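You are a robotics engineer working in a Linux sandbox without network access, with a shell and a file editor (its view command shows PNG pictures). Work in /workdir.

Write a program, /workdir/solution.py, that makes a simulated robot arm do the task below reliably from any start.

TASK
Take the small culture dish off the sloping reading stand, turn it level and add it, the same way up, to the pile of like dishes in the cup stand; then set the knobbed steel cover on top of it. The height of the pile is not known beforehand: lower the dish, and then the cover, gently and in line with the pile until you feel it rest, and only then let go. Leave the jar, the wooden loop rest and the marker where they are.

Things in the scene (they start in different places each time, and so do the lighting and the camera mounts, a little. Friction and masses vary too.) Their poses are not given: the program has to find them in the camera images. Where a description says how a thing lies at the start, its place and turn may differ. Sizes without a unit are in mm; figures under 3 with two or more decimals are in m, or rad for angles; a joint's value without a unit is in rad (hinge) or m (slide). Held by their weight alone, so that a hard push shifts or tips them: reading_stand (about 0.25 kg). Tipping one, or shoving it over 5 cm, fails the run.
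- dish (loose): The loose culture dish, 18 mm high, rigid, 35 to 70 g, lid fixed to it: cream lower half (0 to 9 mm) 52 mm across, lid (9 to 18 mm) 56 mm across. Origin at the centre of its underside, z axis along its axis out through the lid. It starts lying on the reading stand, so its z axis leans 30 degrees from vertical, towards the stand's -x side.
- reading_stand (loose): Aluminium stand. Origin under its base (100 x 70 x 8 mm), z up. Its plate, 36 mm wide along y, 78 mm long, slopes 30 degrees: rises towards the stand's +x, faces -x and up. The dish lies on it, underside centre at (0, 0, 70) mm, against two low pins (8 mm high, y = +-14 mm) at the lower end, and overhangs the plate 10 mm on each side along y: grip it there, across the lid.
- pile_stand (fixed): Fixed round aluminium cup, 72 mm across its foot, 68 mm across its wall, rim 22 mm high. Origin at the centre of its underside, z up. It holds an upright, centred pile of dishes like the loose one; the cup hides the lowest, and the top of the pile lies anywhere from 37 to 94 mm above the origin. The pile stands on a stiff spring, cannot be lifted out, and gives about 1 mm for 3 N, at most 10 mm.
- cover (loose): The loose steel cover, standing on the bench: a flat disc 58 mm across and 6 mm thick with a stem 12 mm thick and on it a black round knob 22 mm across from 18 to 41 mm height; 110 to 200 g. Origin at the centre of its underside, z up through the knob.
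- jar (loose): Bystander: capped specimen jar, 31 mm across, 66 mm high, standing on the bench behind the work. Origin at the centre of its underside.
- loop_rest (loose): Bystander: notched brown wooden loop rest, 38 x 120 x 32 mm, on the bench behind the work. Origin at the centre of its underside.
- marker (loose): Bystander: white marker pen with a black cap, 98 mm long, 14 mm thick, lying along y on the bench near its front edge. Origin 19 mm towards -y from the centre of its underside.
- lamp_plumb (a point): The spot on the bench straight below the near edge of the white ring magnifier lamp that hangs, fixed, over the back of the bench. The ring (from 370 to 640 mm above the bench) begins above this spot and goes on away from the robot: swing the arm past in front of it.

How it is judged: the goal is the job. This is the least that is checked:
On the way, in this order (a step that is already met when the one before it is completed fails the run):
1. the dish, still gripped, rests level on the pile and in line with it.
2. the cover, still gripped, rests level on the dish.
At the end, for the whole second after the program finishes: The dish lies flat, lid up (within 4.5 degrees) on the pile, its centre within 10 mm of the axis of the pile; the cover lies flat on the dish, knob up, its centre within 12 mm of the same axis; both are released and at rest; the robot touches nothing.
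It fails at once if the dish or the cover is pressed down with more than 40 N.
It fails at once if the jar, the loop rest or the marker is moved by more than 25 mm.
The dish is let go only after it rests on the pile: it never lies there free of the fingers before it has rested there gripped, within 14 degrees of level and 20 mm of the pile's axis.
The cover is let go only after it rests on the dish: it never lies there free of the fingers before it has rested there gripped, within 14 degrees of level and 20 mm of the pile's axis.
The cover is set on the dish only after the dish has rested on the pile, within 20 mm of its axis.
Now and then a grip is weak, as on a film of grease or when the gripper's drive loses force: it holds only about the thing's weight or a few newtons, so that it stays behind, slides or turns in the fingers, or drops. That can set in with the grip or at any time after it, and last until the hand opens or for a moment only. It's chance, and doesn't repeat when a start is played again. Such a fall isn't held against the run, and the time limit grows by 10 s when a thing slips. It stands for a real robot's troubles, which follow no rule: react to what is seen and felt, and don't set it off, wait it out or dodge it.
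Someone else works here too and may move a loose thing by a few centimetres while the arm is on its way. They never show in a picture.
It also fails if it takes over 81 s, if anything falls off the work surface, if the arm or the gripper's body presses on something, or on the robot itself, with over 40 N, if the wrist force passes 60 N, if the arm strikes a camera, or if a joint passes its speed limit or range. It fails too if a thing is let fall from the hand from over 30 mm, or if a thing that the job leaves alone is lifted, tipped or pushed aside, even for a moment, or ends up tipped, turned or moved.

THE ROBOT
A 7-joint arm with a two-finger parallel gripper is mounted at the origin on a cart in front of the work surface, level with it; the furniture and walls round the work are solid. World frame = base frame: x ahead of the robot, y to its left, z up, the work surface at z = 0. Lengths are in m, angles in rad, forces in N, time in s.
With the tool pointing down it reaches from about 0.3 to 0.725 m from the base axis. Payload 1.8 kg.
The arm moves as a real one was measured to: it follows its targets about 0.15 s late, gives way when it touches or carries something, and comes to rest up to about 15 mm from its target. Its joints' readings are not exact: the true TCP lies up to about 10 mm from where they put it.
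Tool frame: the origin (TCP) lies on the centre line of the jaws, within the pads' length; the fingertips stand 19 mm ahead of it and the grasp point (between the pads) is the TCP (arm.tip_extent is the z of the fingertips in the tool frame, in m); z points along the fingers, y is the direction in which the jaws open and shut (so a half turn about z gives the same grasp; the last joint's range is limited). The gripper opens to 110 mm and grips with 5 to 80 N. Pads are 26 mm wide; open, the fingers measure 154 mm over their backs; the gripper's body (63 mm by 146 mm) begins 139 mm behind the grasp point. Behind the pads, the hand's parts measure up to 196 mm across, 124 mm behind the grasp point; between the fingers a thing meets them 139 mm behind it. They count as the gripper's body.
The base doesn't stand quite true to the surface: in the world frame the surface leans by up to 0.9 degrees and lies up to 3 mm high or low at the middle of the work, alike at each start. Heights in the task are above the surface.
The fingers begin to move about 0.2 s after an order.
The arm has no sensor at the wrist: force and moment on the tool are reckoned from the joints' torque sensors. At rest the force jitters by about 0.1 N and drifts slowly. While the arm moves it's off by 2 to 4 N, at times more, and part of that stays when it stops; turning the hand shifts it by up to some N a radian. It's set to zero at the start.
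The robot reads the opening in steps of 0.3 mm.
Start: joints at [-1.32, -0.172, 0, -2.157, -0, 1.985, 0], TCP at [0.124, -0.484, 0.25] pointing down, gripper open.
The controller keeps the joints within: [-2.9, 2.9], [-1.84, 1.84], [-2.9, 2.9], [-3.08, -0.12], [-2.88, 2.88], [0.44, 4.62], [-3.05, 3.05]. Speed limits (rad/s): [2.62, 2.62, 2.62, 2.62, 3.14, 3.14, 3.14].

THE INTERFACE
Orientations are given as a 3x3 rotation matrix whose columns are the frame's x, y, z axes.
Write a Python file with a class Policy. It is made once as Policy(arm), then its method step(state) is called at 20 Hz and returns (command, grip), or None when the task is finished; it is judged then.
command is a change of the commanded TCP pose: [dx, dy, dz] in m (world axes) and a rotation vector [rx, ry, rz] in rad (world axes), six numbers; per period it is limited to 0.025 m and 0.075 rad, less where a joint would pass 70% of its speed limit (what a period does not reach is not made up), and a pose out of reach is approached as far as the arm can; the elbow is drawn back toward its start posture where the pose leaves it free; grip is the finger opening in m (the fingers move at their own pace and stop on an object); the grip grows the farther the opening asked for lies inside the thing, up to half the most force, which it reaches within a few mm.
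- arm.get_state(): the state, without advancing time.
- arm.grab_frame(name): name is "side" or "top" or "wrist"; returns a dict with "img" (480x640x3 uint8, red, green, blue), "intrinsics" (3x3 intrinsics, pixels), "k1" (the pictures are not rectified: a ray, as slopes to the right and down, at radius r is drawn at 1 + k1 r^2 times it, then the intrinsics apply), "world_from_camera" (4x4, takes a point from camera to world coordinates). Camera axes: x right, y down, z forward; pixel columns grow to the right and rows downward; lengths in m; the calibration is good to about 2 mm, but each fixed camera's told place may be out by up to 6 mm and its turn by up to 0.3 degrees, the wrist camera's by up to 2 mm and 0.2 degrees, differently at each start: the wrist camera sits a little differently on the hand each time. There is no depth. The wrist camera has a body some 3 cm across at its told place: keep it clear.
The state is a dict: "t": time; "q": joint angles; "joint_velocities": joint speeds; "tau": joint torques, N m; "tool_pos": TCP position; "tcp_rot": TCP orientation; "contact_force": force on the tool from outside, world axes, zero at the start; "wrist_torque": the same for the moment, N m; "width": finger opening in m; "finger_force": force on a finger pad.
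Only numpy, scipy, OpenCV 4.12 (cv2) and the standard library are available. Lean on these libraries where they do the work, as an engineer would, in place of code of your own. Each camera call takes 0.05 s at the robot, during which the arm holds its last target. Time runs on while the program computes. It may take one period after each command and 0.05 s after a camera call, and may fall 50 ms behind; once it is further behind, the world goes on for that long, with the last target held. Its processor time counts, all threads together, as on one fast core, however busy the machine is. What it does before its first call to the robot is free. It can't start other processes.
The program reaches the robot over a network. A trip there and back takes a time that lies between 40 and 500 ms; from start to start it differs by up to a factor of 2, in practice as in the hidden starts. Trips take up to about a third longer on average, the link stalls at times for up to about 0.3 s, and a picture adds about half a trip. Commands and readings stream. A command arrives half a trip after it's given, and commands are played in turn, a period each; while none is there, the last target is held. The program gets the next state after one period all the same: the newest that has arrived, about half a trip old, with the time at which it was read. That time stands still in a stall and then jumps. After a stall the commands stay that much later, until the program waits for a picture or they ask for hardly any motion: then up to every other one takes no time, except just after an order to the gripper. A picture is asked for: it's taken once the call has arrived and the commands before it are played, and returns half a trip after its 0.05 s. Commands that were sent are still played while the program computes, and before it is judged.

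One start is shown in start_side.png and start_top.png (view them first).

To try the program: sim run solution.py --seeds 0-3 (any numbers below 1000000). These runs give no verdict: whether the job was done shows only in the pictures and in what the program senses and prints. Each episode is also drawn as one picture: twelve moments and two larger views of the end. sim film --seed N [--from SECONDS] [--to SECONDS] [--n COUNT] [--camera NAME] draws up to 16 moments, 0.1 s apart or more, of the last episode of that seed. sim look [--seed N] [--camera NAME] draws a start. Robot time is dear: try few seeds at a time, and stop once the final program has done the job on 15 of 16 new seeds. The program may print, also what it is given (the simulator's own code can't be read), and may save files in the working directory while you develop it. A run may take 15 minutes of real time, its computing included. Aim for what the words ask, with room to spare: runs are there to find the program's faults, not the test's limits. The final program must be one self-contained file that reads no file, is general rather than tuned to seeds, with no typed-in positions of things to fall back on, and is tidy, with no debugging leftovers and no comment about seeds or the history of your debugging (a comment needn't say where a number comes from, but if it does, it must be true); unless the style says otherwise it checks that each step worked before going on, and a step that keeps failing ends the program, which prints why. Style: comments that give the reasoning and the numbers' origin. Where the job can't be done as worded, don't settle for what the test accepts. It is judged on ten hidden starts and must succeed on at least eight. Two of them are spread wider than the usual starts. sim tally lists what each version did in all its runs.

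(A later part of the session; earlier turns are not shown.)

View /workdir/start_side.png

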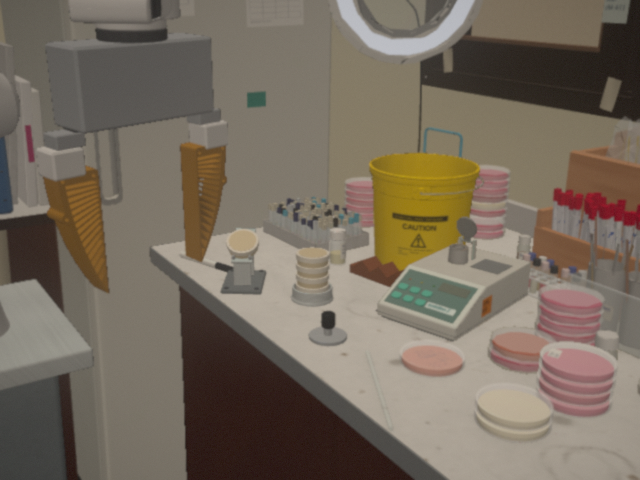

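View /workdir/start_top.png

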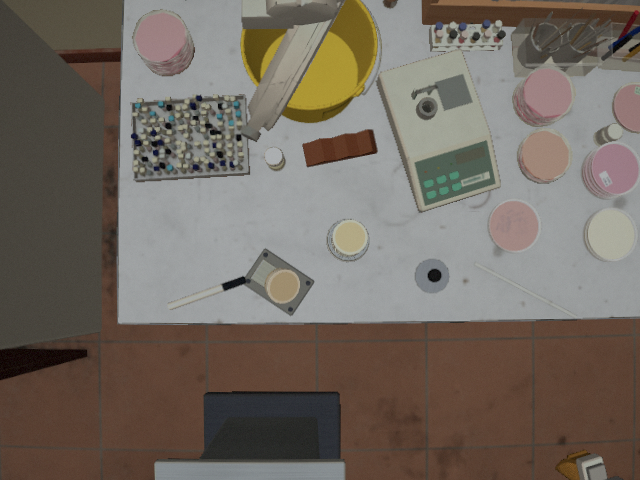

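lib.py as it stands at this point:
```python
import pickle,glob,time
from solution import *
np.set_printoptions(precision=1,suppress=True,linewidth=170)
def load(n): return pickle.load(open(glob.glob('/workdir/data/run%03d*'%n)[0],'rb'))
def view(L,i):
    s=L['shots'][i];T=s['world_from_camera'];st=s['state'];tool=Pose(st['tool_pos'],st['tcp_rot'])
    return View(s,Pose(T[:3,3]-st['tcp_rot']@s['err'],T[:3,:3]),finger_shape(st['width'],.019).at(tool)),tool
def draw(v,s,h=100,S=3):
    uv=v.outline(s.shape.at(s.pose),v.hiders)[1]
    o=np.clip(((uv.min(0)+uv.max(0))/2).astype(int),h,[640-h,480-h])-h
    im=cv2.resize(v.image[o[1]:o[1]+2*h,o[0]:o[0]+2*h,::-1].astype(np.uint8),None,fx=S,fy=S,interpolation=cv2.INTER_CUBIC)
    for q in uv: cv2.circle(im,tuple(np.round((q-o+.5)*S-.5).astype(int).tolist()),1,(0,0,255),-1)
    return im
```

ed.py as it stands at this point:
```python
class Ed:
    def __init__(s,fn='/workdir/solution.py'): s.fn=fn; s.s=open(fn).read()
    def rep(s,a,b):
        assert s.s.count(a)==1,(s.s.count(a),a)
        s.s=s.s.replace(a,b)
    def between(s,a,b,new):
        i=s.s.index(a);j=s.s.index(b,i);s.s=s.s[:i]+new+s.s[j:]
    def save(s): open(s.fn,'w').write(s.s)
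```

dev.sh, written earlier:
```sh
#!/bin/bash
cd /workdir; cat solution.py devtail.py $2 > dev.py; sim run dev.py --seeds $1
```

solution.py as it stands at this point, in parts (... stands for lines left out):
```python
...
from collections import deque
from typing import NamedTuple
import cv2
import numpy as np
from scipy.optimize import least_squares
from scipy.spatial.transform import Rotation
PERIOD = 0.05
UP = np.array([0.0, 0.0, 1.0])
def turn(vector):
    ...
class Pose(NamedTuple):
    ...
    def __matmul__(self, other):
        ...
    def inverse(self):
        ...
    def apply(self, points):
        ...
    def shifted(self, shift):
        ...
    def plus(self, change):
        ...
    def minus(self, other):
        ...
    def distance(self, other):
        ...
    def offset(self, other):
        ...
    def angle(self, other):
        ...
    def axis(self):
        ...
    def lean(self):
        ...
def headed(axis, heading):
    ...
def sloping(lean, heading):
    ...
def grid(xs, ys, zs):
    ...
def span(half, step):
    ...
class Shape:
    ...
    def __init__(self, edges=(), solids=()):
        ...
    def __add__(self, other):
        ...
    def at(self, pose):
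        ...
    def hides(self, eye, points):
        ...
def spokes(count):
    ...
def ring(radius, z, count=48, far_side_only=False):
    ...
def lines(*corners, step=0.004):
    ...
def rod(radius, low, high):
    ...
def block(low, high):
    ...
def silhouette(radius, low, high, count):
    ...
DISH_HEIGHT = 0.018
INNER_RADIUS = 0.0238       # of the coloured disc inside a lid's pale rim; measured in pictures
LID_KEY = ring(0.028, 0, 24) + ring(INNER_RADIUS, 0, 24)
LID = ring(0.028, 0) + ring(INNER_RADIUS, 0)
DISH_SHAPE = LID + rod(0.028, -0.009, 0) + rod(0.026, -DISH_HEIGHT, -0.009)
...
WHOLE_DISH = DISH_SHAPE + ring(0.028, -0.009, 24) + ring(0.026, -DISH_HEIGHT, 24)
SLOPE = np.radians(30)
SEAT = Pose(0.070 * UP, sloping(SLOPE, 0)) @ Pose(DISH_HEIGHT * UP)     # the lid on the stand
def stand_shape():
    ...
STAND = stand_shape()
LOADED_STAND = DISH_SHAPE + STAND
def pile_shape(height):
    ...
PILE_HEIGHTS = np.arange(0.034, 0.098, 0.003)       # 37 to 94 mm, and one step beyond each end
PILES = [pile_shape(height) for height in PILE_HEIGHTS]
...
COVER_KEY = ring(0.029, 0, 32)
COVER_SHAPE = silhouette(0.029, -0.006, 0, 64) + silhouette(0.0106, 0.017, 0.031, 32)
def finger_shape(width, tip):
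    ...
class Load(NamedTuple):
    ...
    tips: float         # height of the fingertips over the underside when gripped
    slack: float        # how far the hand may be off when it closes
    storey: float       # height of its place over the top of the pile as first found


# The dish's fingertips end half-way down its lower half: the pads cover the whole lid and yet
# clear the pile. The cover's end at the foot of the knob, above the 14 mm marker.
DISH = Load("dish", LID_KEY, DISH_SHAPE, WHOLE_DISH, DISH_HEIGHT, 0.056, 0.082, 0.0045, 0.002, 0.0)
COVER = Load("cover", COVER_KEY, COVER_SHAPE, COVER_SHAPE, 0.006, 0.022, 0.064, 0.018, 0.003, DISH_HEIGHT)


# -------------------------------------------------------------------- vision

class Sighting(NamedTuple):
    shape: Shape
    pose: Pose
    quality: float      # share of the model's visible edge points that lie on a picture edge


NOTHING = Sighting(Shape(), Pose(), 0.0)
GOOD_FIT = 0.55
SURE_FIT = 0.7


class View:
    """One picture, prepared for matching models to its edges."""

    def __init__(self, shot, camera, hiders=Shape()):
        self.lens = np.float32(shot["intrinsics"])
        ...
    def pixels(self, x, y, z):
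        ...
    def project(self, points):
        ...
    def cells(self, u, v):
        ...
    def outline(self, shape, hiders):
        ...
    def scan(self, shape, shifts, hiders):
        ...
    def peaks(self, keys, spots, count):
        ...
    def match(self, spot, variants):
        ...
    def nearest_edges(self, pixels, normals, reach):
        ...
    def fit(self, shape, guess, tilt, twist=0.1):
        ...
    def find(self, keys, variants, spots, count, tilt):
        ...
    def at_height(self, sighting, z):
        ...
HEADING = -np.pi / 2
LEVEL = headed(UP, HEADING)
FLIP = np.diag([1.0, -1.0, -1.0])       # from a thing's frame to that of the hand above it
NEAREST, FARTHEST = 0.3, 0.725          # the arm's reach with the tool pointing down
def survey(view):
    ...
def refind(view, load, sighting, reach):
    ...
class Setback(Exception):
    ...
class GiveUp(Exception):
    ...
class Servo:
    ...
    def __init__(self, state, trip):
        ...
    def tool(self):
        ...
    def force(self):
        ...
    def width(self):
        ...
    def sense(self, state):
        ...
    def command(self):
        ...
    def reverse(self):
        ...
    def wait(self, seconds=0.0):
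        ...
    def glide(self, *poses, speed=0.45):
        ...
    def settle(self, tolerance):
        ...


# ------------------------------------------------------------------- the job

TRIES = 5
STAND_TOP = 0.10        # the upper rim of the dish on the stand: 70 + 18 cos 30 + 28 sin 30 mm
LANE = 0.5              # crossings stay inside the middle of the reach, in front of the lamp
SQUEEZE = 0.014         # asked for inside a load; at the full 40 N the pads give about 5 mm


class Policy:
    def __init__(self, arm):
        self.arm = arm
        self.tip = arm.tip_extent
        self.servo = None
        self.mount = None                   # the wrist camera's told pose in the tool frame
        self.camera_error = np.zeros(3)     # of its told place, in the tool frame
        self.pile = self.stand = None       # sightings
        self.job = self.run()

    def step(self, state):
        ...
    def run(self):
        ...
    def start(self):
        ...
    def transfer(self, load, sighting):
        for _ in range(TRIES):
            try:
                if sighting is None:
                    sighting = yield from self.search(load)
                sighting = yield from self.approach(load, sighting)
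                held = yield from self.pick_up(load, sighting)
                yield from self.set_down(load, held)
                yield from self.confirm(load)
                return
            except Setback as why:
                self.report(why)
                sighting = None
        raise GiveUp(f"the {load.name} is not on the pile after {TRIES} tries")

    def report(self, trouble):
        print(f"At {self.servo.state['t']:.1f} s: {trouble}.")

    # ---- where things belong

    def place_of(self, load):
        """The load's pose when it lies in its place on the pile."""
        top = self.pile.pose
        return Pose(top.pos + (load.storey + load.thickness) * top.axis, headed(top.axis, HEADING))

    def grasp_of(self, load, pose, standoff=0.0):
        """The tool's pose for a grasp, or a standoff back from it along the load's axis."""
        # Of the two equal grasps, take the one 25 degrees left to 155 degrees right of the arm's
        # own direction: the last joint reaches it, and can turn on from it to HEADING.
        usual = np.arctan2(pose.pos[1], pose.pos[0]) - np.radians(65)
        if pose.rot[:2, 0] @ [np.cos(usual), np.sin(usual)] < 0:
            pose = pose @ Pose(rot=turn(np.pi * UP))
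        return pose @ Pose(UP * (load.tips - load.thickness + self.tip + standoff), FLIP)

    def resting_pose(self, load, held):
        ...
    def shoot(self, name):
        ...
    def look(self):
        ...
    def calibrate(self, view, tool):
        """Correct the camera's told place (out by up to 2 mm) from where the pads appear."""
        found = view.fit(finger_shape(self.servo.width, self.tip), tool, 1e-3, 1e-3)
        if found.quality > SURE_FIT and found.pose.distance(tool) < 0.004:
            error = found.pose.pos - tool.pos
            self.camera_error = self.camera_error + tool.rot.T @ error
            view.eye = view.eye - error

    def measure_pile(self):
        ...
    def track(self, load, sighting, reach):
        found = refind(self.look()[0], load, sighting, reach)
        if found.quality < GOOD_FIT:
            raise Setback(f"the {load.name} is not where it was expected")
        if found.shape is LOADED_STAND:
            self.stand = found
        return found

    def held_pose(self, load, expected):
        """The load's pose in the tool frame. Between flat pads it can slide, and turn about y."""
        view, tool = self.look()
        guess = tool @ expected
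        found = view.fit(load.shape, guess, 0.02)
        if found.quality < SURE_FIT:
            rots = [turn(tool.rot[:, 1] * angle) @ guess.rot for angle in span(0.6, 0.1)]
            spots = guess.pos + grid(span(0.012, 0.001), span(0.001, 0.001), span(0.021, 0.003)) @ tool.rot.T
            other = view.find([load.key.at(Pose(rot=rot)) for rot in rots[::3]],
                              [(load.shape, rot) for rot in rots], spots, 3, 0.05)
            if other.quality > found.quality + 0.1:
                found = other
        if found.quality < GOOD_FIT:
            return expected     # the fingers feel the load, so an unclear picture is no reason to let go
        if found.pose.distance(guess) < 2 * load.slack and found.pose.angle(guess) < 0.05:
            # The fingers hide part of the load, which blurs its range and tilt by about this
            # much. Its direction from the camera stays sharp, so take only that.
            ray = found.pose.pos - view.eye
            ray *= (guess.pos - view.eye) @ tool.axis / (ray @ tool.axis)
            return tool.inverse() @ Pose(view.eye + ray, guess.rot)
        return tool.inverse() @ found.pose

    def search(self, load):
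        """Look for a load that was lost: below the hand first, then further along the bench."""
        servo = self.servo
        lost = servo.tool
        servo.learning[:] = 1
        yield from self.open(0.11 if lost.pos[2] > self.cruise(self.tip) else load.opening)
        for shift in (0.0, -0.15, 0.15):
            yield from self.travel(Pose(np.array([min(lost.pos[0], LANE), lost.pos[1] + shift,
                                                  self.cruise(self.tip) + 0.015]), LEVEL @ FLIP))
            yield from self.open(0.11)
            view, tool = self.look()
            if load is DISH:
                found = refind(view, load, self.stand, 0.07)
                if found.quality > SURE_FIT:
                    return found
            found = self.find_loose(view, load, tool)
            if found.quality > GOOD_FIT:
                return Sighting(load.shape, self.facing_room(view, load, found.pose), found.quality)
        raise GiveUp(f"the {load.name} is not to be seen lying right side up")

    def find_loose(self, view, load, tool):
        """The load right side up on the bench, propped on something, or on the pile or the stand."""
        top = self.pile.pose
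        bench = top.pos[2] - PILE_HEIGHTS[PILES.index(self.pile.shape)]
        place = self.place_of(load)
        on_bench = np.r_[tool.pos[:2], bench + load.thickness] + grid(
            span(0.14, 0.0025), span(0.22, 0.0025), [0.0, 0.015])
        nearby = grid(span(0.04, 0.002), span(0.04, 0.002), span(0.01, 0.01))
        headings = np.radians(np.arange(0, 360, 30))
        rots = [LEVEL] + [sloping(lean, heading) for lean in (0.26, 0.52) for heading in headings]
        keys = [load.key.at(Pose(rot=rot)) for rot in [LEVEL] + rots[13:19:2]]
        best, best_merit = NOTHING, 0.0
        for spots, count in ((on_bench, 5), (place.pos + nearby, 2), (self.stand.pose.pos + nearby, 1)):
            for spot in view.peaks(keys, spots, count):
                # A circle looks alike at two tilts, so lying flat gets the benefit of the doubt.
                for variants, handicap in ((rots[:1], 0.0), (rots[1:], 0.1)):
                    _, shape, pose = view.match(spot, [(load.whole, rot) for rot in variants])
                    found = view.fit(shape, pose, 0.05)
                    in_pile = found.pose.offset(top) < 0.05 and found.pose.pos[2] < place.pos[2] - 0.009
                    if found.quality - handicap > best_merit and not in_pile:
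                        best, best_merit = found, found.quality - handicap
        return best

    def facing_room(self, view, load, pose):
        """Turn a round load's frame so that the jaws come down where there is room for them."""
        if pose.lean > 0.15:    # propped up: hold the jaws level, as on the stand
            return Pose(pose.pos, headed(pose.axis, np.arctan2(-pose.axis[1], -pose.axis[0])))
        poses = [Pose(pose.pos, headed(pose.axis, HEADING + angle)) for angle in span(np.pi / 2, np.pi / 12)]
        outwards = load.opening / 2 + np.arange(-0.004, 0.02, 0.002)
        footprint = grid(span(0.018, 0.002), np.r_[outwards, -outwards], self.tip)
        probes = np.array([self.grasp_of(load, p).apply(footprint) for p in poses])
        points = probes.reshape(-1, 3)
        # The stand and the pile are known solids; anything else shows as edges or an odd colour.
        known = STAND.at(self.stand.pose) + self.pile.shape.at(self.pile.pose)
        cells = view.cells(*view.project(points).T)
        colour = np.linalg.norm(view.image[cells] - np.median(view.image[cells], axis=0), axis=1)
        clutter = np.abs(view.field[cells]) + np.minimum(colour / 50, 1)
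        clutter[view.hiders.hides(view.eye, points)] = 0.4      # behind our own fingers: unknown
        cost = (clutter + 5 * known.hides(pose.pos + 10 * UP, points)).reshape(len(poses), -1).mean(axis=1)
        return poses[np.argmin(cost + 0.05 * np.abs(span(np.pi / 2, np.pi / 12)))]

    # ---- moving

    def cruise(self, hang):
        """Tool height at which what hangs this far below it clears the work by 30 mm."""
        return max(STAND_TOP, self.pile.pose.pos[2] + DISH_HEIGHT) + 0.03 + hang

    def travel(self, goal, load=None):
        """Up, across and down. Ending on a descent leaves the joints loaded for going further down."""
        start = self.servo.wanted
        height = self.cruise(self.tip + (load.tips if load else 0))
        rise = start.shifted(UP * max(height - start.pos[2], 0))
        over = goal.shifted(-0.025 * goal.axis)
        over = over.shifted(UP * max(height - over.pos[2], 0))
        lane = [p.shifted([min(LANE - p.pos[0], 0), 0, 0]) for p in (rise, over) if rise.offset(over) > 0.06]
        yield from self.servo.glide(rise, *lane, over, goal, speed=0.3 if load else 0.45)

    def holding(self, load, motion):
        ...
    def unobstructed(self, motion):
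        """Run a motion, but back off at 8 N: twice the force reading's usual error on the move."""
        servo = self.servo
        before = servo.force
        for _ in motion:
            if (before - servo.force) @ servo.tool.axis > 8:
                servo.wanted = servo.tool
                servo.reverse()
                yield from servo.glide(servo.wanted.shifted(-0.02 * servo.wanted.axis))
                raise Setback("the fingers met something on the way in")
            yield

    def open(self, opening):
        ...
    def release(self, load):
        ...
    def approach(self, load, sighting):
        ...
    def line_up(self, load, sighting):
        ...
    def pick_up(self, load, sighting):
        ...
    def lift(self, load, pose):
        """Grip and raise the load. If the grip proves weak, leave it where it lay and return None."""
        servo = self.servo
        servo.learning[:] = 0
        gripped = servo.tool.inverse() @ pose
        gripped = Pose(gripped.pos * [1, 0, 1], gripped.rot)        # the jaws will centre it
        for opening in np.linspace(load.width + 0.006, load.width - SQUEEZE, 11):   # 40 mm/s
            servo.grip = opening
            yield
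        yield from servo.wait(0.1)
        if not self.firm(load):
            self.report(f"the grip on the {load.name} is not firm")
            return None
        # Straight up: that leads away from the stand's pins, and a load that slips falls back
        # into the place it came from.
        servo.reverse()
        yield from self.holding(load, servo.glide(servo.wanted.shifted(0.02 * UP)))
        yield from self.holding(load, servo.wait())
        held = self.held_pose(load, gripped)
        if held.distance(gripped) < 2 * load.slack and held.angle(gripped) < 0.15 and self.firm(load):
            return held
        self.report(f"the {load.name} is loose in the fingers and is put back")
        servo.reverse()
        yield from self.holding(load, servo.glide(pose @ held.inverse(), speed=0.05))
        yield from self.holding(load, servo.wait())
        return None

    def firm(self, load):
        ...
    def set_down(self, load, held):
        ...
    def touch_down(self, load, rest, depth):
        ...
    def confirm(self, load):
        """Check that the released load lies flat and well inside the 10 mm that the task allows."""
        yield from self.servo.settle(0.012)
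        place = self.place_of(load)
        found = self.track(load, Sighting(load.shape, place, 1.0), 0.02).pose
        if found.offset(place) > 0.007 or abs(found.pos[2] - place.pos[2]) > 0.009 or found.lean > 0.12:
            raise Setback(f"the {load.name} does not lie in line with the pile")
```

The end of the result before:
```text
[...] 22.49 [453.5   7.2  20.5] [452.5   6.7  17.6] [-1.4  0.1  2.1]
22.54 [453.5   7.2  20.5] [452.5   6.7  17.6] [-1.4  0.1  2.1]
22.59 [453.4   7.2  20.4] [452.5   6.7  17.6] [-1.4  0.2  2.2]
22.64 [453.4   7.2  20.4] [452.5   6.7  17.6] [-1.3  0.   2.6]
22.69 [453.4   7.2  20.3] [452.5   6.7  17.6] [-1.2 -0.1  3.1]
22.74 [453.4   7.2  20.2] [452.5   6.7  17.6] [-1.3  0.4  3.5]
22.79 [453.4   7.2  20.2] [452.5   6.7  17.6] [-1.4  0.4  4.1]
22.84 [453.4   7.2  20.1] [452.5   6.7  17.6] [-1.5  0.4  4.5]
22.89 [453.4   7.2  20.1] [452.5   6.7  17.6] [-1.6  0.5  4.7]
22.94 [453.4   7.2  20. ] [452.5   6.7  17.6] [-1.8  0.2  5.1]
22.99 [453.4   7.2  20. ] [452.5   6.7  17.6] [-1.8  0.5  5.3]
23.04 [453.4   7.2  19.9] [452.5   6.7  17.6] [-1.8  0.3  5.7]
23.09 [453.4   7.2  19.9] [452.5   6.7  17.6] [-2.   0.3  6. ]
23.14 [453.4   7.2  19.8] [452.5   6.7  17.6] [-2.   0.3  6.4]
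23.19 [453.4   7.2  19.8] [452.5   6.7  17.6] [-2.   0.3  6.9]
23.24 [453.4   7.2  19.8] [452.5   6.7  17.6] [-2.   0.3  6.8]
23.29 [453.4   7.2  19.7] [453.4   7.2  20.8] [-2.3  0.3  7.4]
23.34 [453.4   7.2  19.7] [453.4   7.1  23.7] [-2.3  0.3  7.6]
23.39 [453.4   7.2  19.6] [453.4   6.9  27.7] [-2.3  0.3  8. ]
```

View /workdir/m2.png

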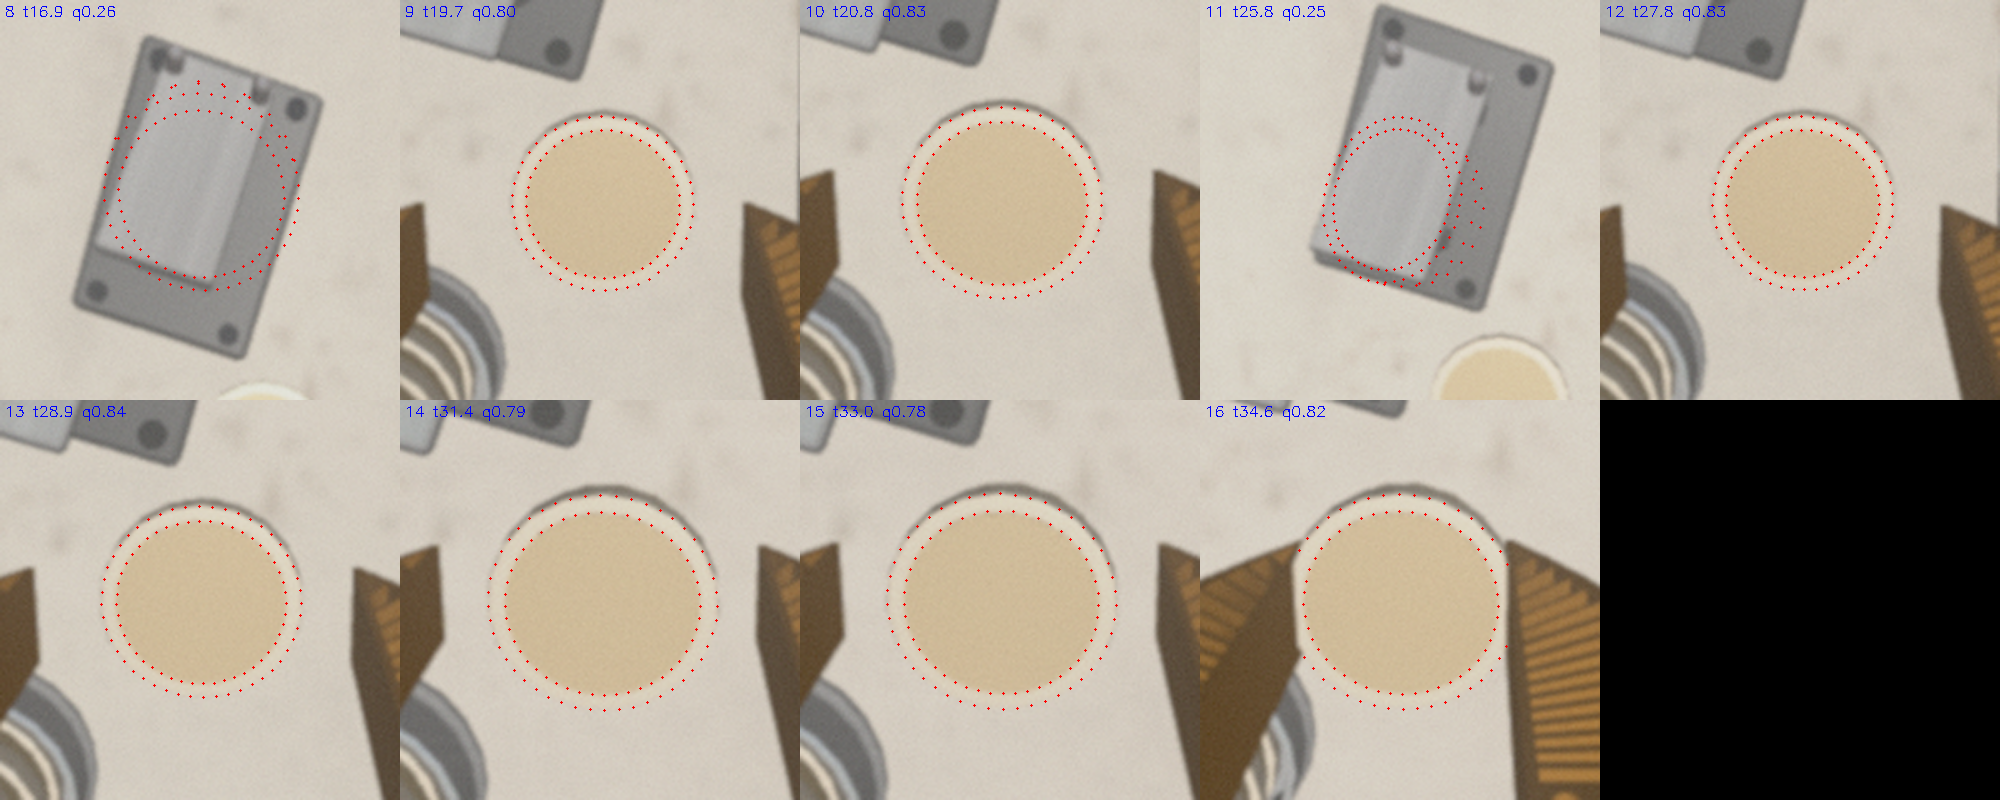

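```bash
cd /workdir; cat > t10.py <<'E'
from lib import *
rows=[]
for n in (2,3,4,5,6,7,8,9,10,11,13,14):
    L=load(n)
    for i in (5,6):
        v,tool=view(L,i);f=[f for f in L['fits'] if f['shot']==i][0]
        if f['n']<150: continue
        p=Pose(f['pos'],f['rot']);out=[];q=[]
        for sh in (LOADED_STAND,ring(.028,0,96),ring(.0238,0,96),STAND+Shape(solids=DISH_SHAPE.solids)):
            s=v.fit(sh,p,.02 if len(sh.solids) else .001);s=v.fit(sh,s.pose,.02 if len(sh.solids) else .001);out.append((tool.inverse()@s.pose).pos[2]*1e3);q.append(s.quality)
        out=np.array(out);rows.append(out-out[0]);print(n,i,'all %.1f'%out[0],'outer/inner/stand',out[1:]-out[0],np.round(q,2).tolist())
print(np.median(rows,0))
for n,i in ((13,14),(13,15),(11,11),(11,12),(14,11),(14,12)):
    L=load(n);v,tool=view(L,i);f=[f for f in L['fits'] if f['shot']==i][0];p=Pose(f['pos'],f['rot'])
    print(n,i,[( round((tool.inverse()@s.pose).pos[2]*1e3,1),round(s.quality,2)) for s in [v.fit(sh,p,.001) for sh in (LID,ring(.028,0,96),ring(.0238,0,96))]], np.degrees(tool.axis[:2]),np.degrees(p.axis[:2]))
L=load(13)
for l in L['states'][::4]:
    if 29.5<l['t']<34.4: print(round(l['t'],2),l['tool_pos']*1e3,l['want']*1e3,l['contact_force'],np.degrees(l['tcp_rot'][:2,2]),round(l['width']*1e3))
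E
python3 t10.py
```

```text
2 5 all 38.1 outer/inner/stand [ 0.5 -0.5 -2.9] [0.88, 0.96, 1.0, 0.81]
2 6 all 6.4 outer/inner/stand [ 0.2 -0.8 -1. ] [0.87, 0.98, 1.0, 0.83]
3 5 all 35.5 outer/inner/stand [ 1.7  0.2 -1.3] [0.92, 0.96, 1.0, 0.91]
3 6 all 5.8 outer/inner/stand [ 1.4  0.1 -0.2] [0.92, 0.98, 1.0, 0.91]
4 5 all 35.1 outer/inner/stand [ 1.4  0.4 -1.5] [0.95, 1.0, 1.0, 0.94]
4 6 all -0.1 outer/inner/stand [ 1.1  0.3 -0.5] [0.92, 0.91, 1.0, 0.92]
5 5 all 34.6 outer/inner/stand [-0.4  2.  -0.6] [0.94, 0.96, 1.0, 0.92]
5 6 all 4.5 outer/inner/stand [-0.4  1.4  0.1] [0.94, 0.96, 1.0, 0.95]
6 5 all 34.9 outer/inner/stand [-0.2  0.7  0.7] [0.93, 0.91, 1.0, 0.96]
6 6 all 5.2 outer/inner/stand [-0.7 -0.3  0.8] [0.92, 0.84, 0.99, 0.98]
7 5 all 33.9 outer/inner/stand [ 0.7 -1.3  1. ] [0.89, 0.88, 1.0, 0.97]
7 6 all 6.1 outer/inner/stand [ 0.5 -1.3  1. ] [0.89, 0.88, 1.0, 0.99]
8 5 all 35.5 outer/inner/stand [1.6 1.  0.5] [0.9, 0.96, 1.0, 0.94]
8 6 all 6.5 outer/inner/stand [ 0.3 -0.7 -0.8] [0.83, 0.95, 1.0, 0.9]
9 5 all 35.8 outer/inner/stand [ 1.3  0.7 -0.1] [0.87, 0.89, 1.0, 0.93]
9 6 all 5.2 outer/inner/stand [ 0.6 -0.4  0.6] [0.88, 0.82, 1.0, 0.95]
10 5 all 35.9 outer/inner/stand [-0.3 -0.6  0.7] [0.81, 0.78, 1.0, 0.75]
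10 6 all 5.9 outer/inner/stand [-0.6 -0.8  0.9] [0.83, 0.8, 1.0, 0.75]
11 5 all 36.2 outer/inner/stand [ 1.  -0.1 -1.9] [0.84, 0.98, 1.0, 0.74]
11 6 all 5.8 outer/inner/stand [ 0.8 -0.1 -0.7] [0.83, 0.97, 1.0, 0.72]
13 5 all 37.5 outer/inner/stand [ 2.2 -0.5 -1.4] [0.83, 1.0, 1.0, 0.78]
13 6 all 6.3 outer/inner/stand [ 1.5 -1.2  0.2] [0.85, 1.0, 1.0, 0.76]
14 5 all 35.7 outer/inner/stand [ 0.4 -0.  -0.8] [0.82, 0.96, 0.99, 0.67]
14 6 all 5.8 outer/inner/stand [ 1.8 -1.2 -0.3] [0.76, 0.92, 0.99, 0.68]
[ 0.   0.7 -0.2 -0.2]
13 14 [(np.float64(5.7), np.float64(0.79)), (np.float64(9.9), np.float64(0.86)), (np.float64(5.3), np.float64(1.0))] [1.1 2.3] [-1.6 -2. ]
13 15 [(np.float64(5.6), np.float64(0.8)), (np.float64(9.8), np.float64(0.88)), (np.float64(5.2), np.float64(1.0))] [1.8 2.2] [-1.8 -2. ]
11 11 [(np.float64(6.4), np.float64(0.99)), (np.float64(7.6), np.float64(1.0)), (np.float64(4.9), np.float64(1.0))] [1.5 0.8] [-1.6 -0.9]
11 12 [(np.float64(3.3), np.float64(0.98)), (np.float64(3.9), np.float64(0.94)), (np.float64(3.0), np.float64(1.0))] [0.8 0.5] [-0.8 -0.6]
14 11 [(np.float64(5.9), np.float64(0.9)), (np.float64(7.2), np.float64(0.89)), (np.float64(5.2), np.float64(1.0))] [0.7 1.2] [-0.4 -1. ]
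14 12 [(np.float64(4.1), np.float64(0.96)), (np.float64(5.2), np.float64(0.93)), (np.float64(3.5), np.float64(1.0))] [0.3 1.1] [-0.2 -1. ]
29.63 [452.7   5.   47.9] [452.5   6.4  31.9] [ 0.3 -0.7  0.9] [1.  0.9] 82
29.83 [452.7   6.3  39.3] [452.5   6.7  23.6] [-0.1  0.9  0.7] [0.9 1.4] 82
30.03 [452.8   7.2  29.4] [452.5   6.9  18.3] [-0.5 -0.2  0.6] [0.8 1.9] 82
30.23 [453.3   7.8  22.4] [452.5   6.9  17.6] [-0.6  0.2 -0.2] [0.9 2.2] 82
30.43 [453.7   8.   20.1] [452.5   6.9  17.6] [-1.8  1.1  1.4] [0.9 2.3] 82
30.63 [453.8   8.   20.1] [452.5   6.9  17.6] [-1.5  1.2  1.5] [1.  2.4] 82
30.83 [453.7   7.9  19.8] [452.5   6.9  17.6] [-1.3  1.7  2.7] [1.  2.3] 82
31.03 [453.7   7.9  19.7] [452.5   6.9  17.6] [-1.2  2.1  4.3] [1.  2.3] 82
31.23 [453.7   7.8  19.6] [452.5   6.9  17.6] [-1.3  2.4  5.6] [1.1 2.3] 82
31.43 [453.6   7.8  19.5] [452.1   6.8  18.4] [-1.3  2.8  6.5] [1.1 2.3] 82
31.8 [453.6   7.8  19.3] [451.6   6.7  19.3] [-1.7  3.8  8.6] [1.1 2.3] 82
32.0 [453.5   7.7  19.2] [451.6   6.7  19.3] [-1.9  4.8 10.2] [1.3 2.3] 82
32.2 [453.5   7.7  19.3] [451.6   6.7  19.3] [-1.9  4.3 10.8] [1.5 2.3] 82
32.4 [453.4   7.7  19.3] [451.6   6.7  19.3] [-1.2  4.8 10.3] [1.6 2.3] 82
32.6 [453.4   7.7  19.3] [451.6   6.7  19.3] [-1.1  5.2  9.9] [1.7 2.3] 82
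32.8 [453.3   7.7  19.4] [451.6   6.7  19.3] [-0.6  5.1  9.4] [1.8 2.2] 82
33.0 [453.2   7.6  19.4] [451.6   6.7  19.3] [-0.1  5.2  9.2] [1.8 2.2] 82
33.36 [453.2   7.6  19.5] [451.6   6.7  19.3] [0.1 5.4 8.6] [1.9 2.2] 82
33.56 [450.1   7.1  19.4] [451.6   6.7  19.3] [-3.6  1.1  8.4] [1.8 2.2] 61
33.76 [448.1   6.9  19.3] [451.6   6.7  19.3] [-2.6  1.2  9.1] [1.7 2.2] 52
33.96 [448.1   6.9  19.3] [451.6   6.7  19.3] [-2.8  1.2  8.8] [1.7 2.2] 51
34.16 [448.1   6.9  19.3] [451.6   6.7  27.3] [-2.8  1.1  8.9] [1.7 2.2] 51
34.36 [450.5   7.9  23.4] [451.6   6.7  39.3] [-0.2  0.6 -1.8] [1.1 2.3] 51
```

```bash
cd /workdir; python3 - <<'E'
from lib import *
np.set_printoptions(precision=3)
L=load(13)
S=lambda t:min(L['states'],key=lambda l:abs(l['t']-t))
for a,b in ((22.15,23.3),(30.25,31.4),(30.25,32.4),(30.25,33.9)):
    A,B=S(a),S(b);F=B['contact_force']-A['contact_force'];M=B['wrist_torque']-A['wrist_torque']
    print(F,M,'lever',np.cross(F,M)/(F@F),'dtau',B['tau']-A['tau'])
L=load(8)
A,B=S(19.5),S(21.0);F=B['contact_force']-A['contact_force'];M=B['wrist_torque']-A['wrist_torque'];print('normal place',F,M,np.cross(F,M)/(F@F))
L=load(13);F=np.array([l['contact_force'] for l in L['states']]);t=np.array([l['t'] for l in L['states']]);print(t[np.argsort(-F[:,2])[:8]],np.sort(-F[:,2])[:8])
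E
sim film --seed 14 --from 29.5 --to 34 --n 4 --camera side
```

```text
[-1.467  0.632  7.652] [0.064 0.38  0.082] lever [-0.047  0.01  -0.01 ] dtau [-0.346  2.508 -0.422 -2.096  0.032 -0.295  0.08 ]
[-0.697  2.504  6.409] [0.608 0.335 0.081] lever [-0.041  0.083 -0.037] dtau [-0.81   1.783 -0.63  -1.957 -0.078 -0.198  0.108]
[-0.62   4.684 10.448] [1.288 0.65  0.063] lever [-0.049  0.103 -0.049] dtau [-1.199  1.626 -1.055 -3.142 -0.364 -0.177  0.385]
[-2.112  1.015  9.016] [0.29  1.328 0.075] lever [-0.137  0.032 -0.036] dtau [-0.636  1.333 -0.426 -1.438 -0.846  0.222  0.478]
normal place [-1.219 -1.042  4.439] [-0.351  0.335  0.06 ] [-0.069 -0.067 -0.035]
[33.508 33.458 31.9   31.85  32.05  32.2   33.658 32.25 ] [-16.486 -12.364 -11.408 -11.17  -10.776 -10.762 -10.725 -10.653]
picture: /workdir/pics/part_1_14.png
```

```bash
cd /workdir; cat > tips.py <<'E'

_Q = Policy
class Policy(_Q):
    def poke(self, name, p, z, w):
        s = self.servo; s.grip = w; s.learning[:] = 1
        yield from s.glide(Pose(np.r_[p[:2], z + self.tip + 0.012], LEVEL @ FLIP), speed=.05)
        yield from s.settle(0.002); s.learning[:] = 0
        f0 = s.force[2]; rec = []
        while s.force[2] - f0 < 7 and s.wanted.pos[2] > z - 0.005:
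            s.wanted = s.wanted.shifted(-0.0003 * UP); rec.append((s.tool.pos[2] - self.tip - z, s.force[2] - f0)); yield
        print(name, 'tip height mm / force', ' '.join('%.1f/%.1f' % (a * 1e3, b) for a, b in rec[-30::2]), np.degrees(s.tool.axis[:2]))
        s.reverse(); yield from s.glide(s.wanted.shifted(0.04 * UP))
    def run(self):
        self.stand, self.pile, cover = survey(self.start())
        yield from self.measure_pile()
        yield from self.poke('pile', self.pile.pose.pos, self.pile.pose.pos[2], 0.04)
        c = yield from self.approach(COVER, cover)
        c = yield from self.line_up(COVER, c)
        yield from self.poke('disc', c.pose.pos, c.pose.pos[2], 0.044)
        yield from self.poke('bench', c.pose.pos, c.pose.pos[2] - 0.006, 0.082)
E
./dev.sh 14 tips.py | cut -c1-230
```

```text
seed 14: ran (28.75 s, 0.64 s of it while the program computed)
  peaks (forces smoothed over 0.04 s; joint_speed as a share of its limit): {'wrist_N': 9.15, 'joint_speed': 0.34}
  printed:
      0.3 top pile [513.   70.7  76. ] q [0.98, 0.88, 1.0] delay 5
      5.8 pile [524.3  63.4  69.1] [-0.9 -0.2] [0.98, 0.84] cal [-1.2  0.5 -0.4]
    pile tip height mm / force 7.6/0.1 7.0/0.9 6.4/1.1 6.0/1.8 5.9/2.1 5.7/2.5 5.5/3.0 5.3/2.9 5.1/3.4 4.9/3.6 4.7/4.2 4.5/4.8 4.3/5.2 4.1/5.6 4.0/6.3 [ 0.2 -0.7]
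     13.7 track cover [ 435.4 -355.8    1.7] d [  4.7 -15.6  -4.3] lean 1.6 [1.0] servo [ 1.4 -1.5 -1.6]
     15.1 track cover [ 435.4 -354.5    1.5] d [ 0.   1.3 -0.2] lean 1.8 [1.0] servo [2.5 2.4 1.9]
     17.0 track cover [ 435.4 -353.3    1.5] d [ 0.1  1.3 -0.1] lean 1.8 [0.98] servo [ 0.4 -0.6  1.7]
    disc tip height mm / force 5.5/1.0 4.9/1.1 4.4/1.0 3.8/0.8 3.3/1.4 3.2/2.0 3.1/2.4 3.0/2.8 2.9/3.3 2.8/3.9 2.8/4.3 2.7/4.8 2.6/5.3 2.6/6.0 2.5/6.5 [-0.4  0.7]
    bench tip height mm / force 4.4/-0.3 3.8/-0.6 3.3/0.4 3.3/0.5 3.3/0.7 3.2/1.5 3.1/1.9 3.0/2.4 3.0/3.1 2.9/3.7 2.8/4.3 2.7/4.7 2.7/5.3 2.6/5.9 2.6/6.4 [-0.2 -0.2]
    /workdir/data/run015_4620.pkl
seed 14 drawn, picture: /workdir/pics/film_17_14.png
1 run
```

```bash
cd /workdir; python3 - <<'E'
from ed import Ed
e=Ed()
e.rep("0.056, 0.082, 0.0045,","0.056, 0.082, 0.005,")
e.rep("GOOD_FIT = 0.55\nSURE_FIT = 0.7\n",'''# True matches score about 0.75 to 1; chance matches in clutter reach about 0.7.
GOOD_FIT = 0.6      # enough for a thing that is where it was expected
SURE_FIT = 0.78     # needed for one that could be anywhere
''')
e.rep('''SQUEEZE = 0.014 ''','''TIP_MARGIN = 0.003      # measured by touch: the fingertips meet a surface this much early
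SQUEEZE = 0.014 ''')
e.rep('''        self.tip = arm.tip_extent
''','''        self.tip = arm.tip_extent           # where the fingertips are seen
        self.reach = self.tip + TIP_MARGIN  # where they touch
''')
e.rep("load.tips - load.thickness + self.tip + standoff","load.tips - load.thickness + self.reach + standoff")
e.rep('''    def cruise(self, hang):
        """Tool height at which what hangs this far below it clears the work by 30 mm."""
        return max(STAND_TOP, self.pile.pose.pos[2] + DISH_HEIGHT) + 0.03 + hang
''','''    def cruise(self, load=None):
        """Tool height at which the fingers, or the load that they carry, clear the work by 25 mm."""
        stacked = 0.0 if load is DISH else DISH_HEIGHT
        return max(STAND_TOP, self.pile.pose.pos[2] + stacked) + 0.025 + self.reach + (load.tips if load else 0)
''')
e.rep("height = self.cruise(self.tip + (load.tips if load else 0))","height = self.cruise(load)")
e.between("    def search(self, load):","    def facing_room",'''    def search(self, load):
        """Look for a load that was lost: below the hand first, then further along the bench."""
        lost = self.servo.tool.pos
        self.servo.learning[:] = 1
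        yield from self.open(load.opening)
        for shift in (0.0, -0.15, 0.15):
            # High enough to clear even a cover that has fallen onto the pile.
            lookout = np.array([min(lost[0], LANE), lost[1] + shift, self.cruise() + 0.025])
            yield from self.travel(Pose(lookout, LEVEL @ FLIP))
            yield from self.open(0.11)      # wide, to hide less of the bench
            view, tool = self.look()
            if load is DISH:
                found = refind(view, load, self.stand, 0.07)
                if found.quality > SURE_FIT:
                    return found
            found = self.find_loose(view, load, tool)
            if found.quality > SURE_FIT:
                return Sighting(load.shape, self.facing_room(view, load, found.pose), found.quality)
        raise GiveUp(f"the {load.name} is nowhere to be seen lying right side up")

    def find_loose(self, view, load, tool):
        """The load right side up on the bench, propped on something, or on the pile or the stand."""
        top = self.pile.pose
        bench = top.pos[2] - PILE_HEIGHTS[PILES.index(self.pile.shape)]
        on_bench = np.r_[tool.pos[:2], bench + load.thickness] + grid(
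            span(0.14, 0.0025), span(0.22, 0.0025), [0.0, 0.015])
        nearby = grid(span(0.04, 0.002), span(0.04, 0.002), span(0.01, 0.01))
        keys = [load.key] + [load.key.at(Pose(rot=sloping(SLOPE, heading))) for heading in span(1.05, 1.05)]
        spots = [*view.peaks(keys, on_bench, 5), *view.peaks(keys, self.place_of(load).pos + nearby, 2),
                 *view.peaks(keys, self.stand.pose.pos + nearby, 1)]
        if load is DISH:
            spots.append(top.pos)
        propped = [sloping(lean, heading) for lean in (SLOPE / 2, SLOPE)
                   for heading in np.radians(np.arange(0, 360, 30))]
        ranked = []
        for spot in spots:
            # A circle looks alike at two tilts, so lying flat gets the benefit of the doubt.
            for rots, handicap in (([LEVEL], 0.0), (propped, 0.1)):
                _, shape, pose = view.match(spot, [(load.whole, rot) for rot in rots])
                found = view.fit(shape, pose, 0.05)
                ranked.append((found.quality - handicap, found))
        ranked = [found for _, found in sorted(ranked, key=lambda entry: -entry[0])]
        # The pile's own top looks just like the dish. If it is the best match there, nothing lies on it.
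        at_pile = [found for found in ranked if found.pose.offset(top) < 0.035]
        bare = not at_pile or self.within_pile(load, at_pile[0].pose)
        return next((found for found in ranked if not self.within_pile(load, found.pose)
                     and not (bare and found.pose.offset(top) < 0.035)), NOTHING)

''')
e.rep('''    def grasp_of(''','''    def within_pile(self, load, pose):
        """Whether a pose is half a dish or more too low for a load that is over the pile."""
        place = self.place_of(load)
        return pose.offset(place) < 0.035 and pose.pos[2] < place.pos[2] - DISH_HEIGHT / 2

    def grasp_of(''')
e.rep('''        if found.quality < GOOD_FIT:
            raise Setback(f"the {load.name} is not where''','''        if found.quality < GOOD_FIT or self.within_pile(load, found.pose):
            raise Setback(f"the {load.name} is not where''')
e.rep("if found.quality > SURE_FIT and found.pose.distance(tool)","if found.quality > SURE_FIT and found.pose.distance(tool)")
e.between("        servo.reverse()\n        yield from self.holding(load, servo.glide(servo.wanted.shifted(0.02 * UP)))","    def firm",'''        before = servo.force[2]
        servo.reverse()
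        yield from self.holding(load, servo.glide(servo.wanted.shifted(0.02 * UP)))
        yield from self.holding(load, servo.wait())
        held = self.held_pose(load, gripped)
        if before - servo.force[2] > 10:    # a load weighs 2 N at most
            self.report(f"the {load.name} is caught on something")
        elif held.distance(gripped) > 2 * load.slack or held.angle(gripped) > 0.15 or not self.firm(load):
            self.report(f"the {load.name} is loose in the fingers")
        else:
            return held
        servo.reverse()
        yield from self.holding(load, servo.glide(pose @ held.inverse(), speed=0.05))
        yield from self.holding(load, servo.wait())
        servo.learning[:] = 0
        return None

''')
e.rep('''                if sighting is None:
                    sighting = yield from self.search(load)
''','''                if sighting is None:
                    near_pile = self.servo.tool.offset(self.pile.pose) < 0.08
                    sighting = yield from self.search(load)
                    if load is COVER and near_pile and sighting.pose.offset(self.pile.pose) > 0.06:
                        yield from self.recheck_dish()
''')
e.rep('''    def report(self''','''    def recheck_dish(self):
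        """A cover that bounced off the pile may have taken the dish along."""
        try:
            yield from self.travel(self.grasp_of(DISH, self.place_of(DISH), 0.035))
            yield from self.confirm(DISH)
        except Setback as why:
            self.report(why)
            yield from self.transfer(DISH, None)

    def report(self''')
e.rep("found.offset(place) > 0.007 or abs(found.pos[2] - place.pos[2]) > 0.009 or found.lean > 0.12","found.offset(place) > 0.007 or found.pos[2] > place.pos[2] + 0.009 or found.lean > 0.12")
e.save()
E
cat > t11.py <<'E'
from lib import *
class A: tip_extent=.019
for n in (10,11,13,14,5):
    L=load(n)
    for i,s in enumerate(L['shots']):
        fs=[f for f in L['fits'] if f['shot']==i]
        if len(fs)>8:
            P=Policy(A);P.pile=Sighting(PILES[s['pile'][1]],Pose(*s['pile'][0]),1);P.stand=Sighting(LOADED_STAND,Pose(*s['stand']),1)
            ld=COVER if fs[-1]['n']==len(COVER_SHAPE.edges) else DISH
            v,tool=view(L,i);t=time.process_time();r=P.find_loose(v,ld,tool)
            print(n,i,ld.name,r.pose.pos*1e3,round(np.degrees(r.pose.lean)),round(r.quality,2),'ACCEPT' if r.quality>SURE_FIT else '',round(time.process_time()-t,2))
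E
OMP_NUM_THREADS=1 python3 t11.py
```

```text
10 8 dish [411.1 -55.1  11.2] 9 0.56  0.67
10 13 dish [410.2 -61.4  28.9] 0 0.61  0.64
10 20 dish [411.2 -63.7  29.7] 15 0.7  0.63
10 22 dish [400.9 -45.2  -5.6] 3 0.62  0.72
11 8 dish [525.3  92.6  53.7] 2 0.93 ACCEPT 0.66
11 19 cover [ 478.1 -224.5    4.7] 1 0.99 ACCEPT 0.52
13 8 dish [455.    3.4   6.4] 0 1.0 ACCEPT 0.62
13 11 dish [455.4   5.1   3.9] 8 0.96 ACCEPT 0.65
13 23 cover [542.7 113.9  20.3] 4 0.64  0.53
13 30 cover [600.3  26.5   1.8] 32 0.59  0.55
13 34 cover [599.7  27.3   6.1] 3 0.53  0.59
14 8 dish [510.5  93.7  54. ] 3 0.89 ACCEPT 0.62
14 19 cover [ 437.8 -233.6    3.6] 1 1.0 ACCEPT 0.51
14 24 cover [ 435.5 -233.9    1.7] 1 1.0 ACCEPT 0.51
```

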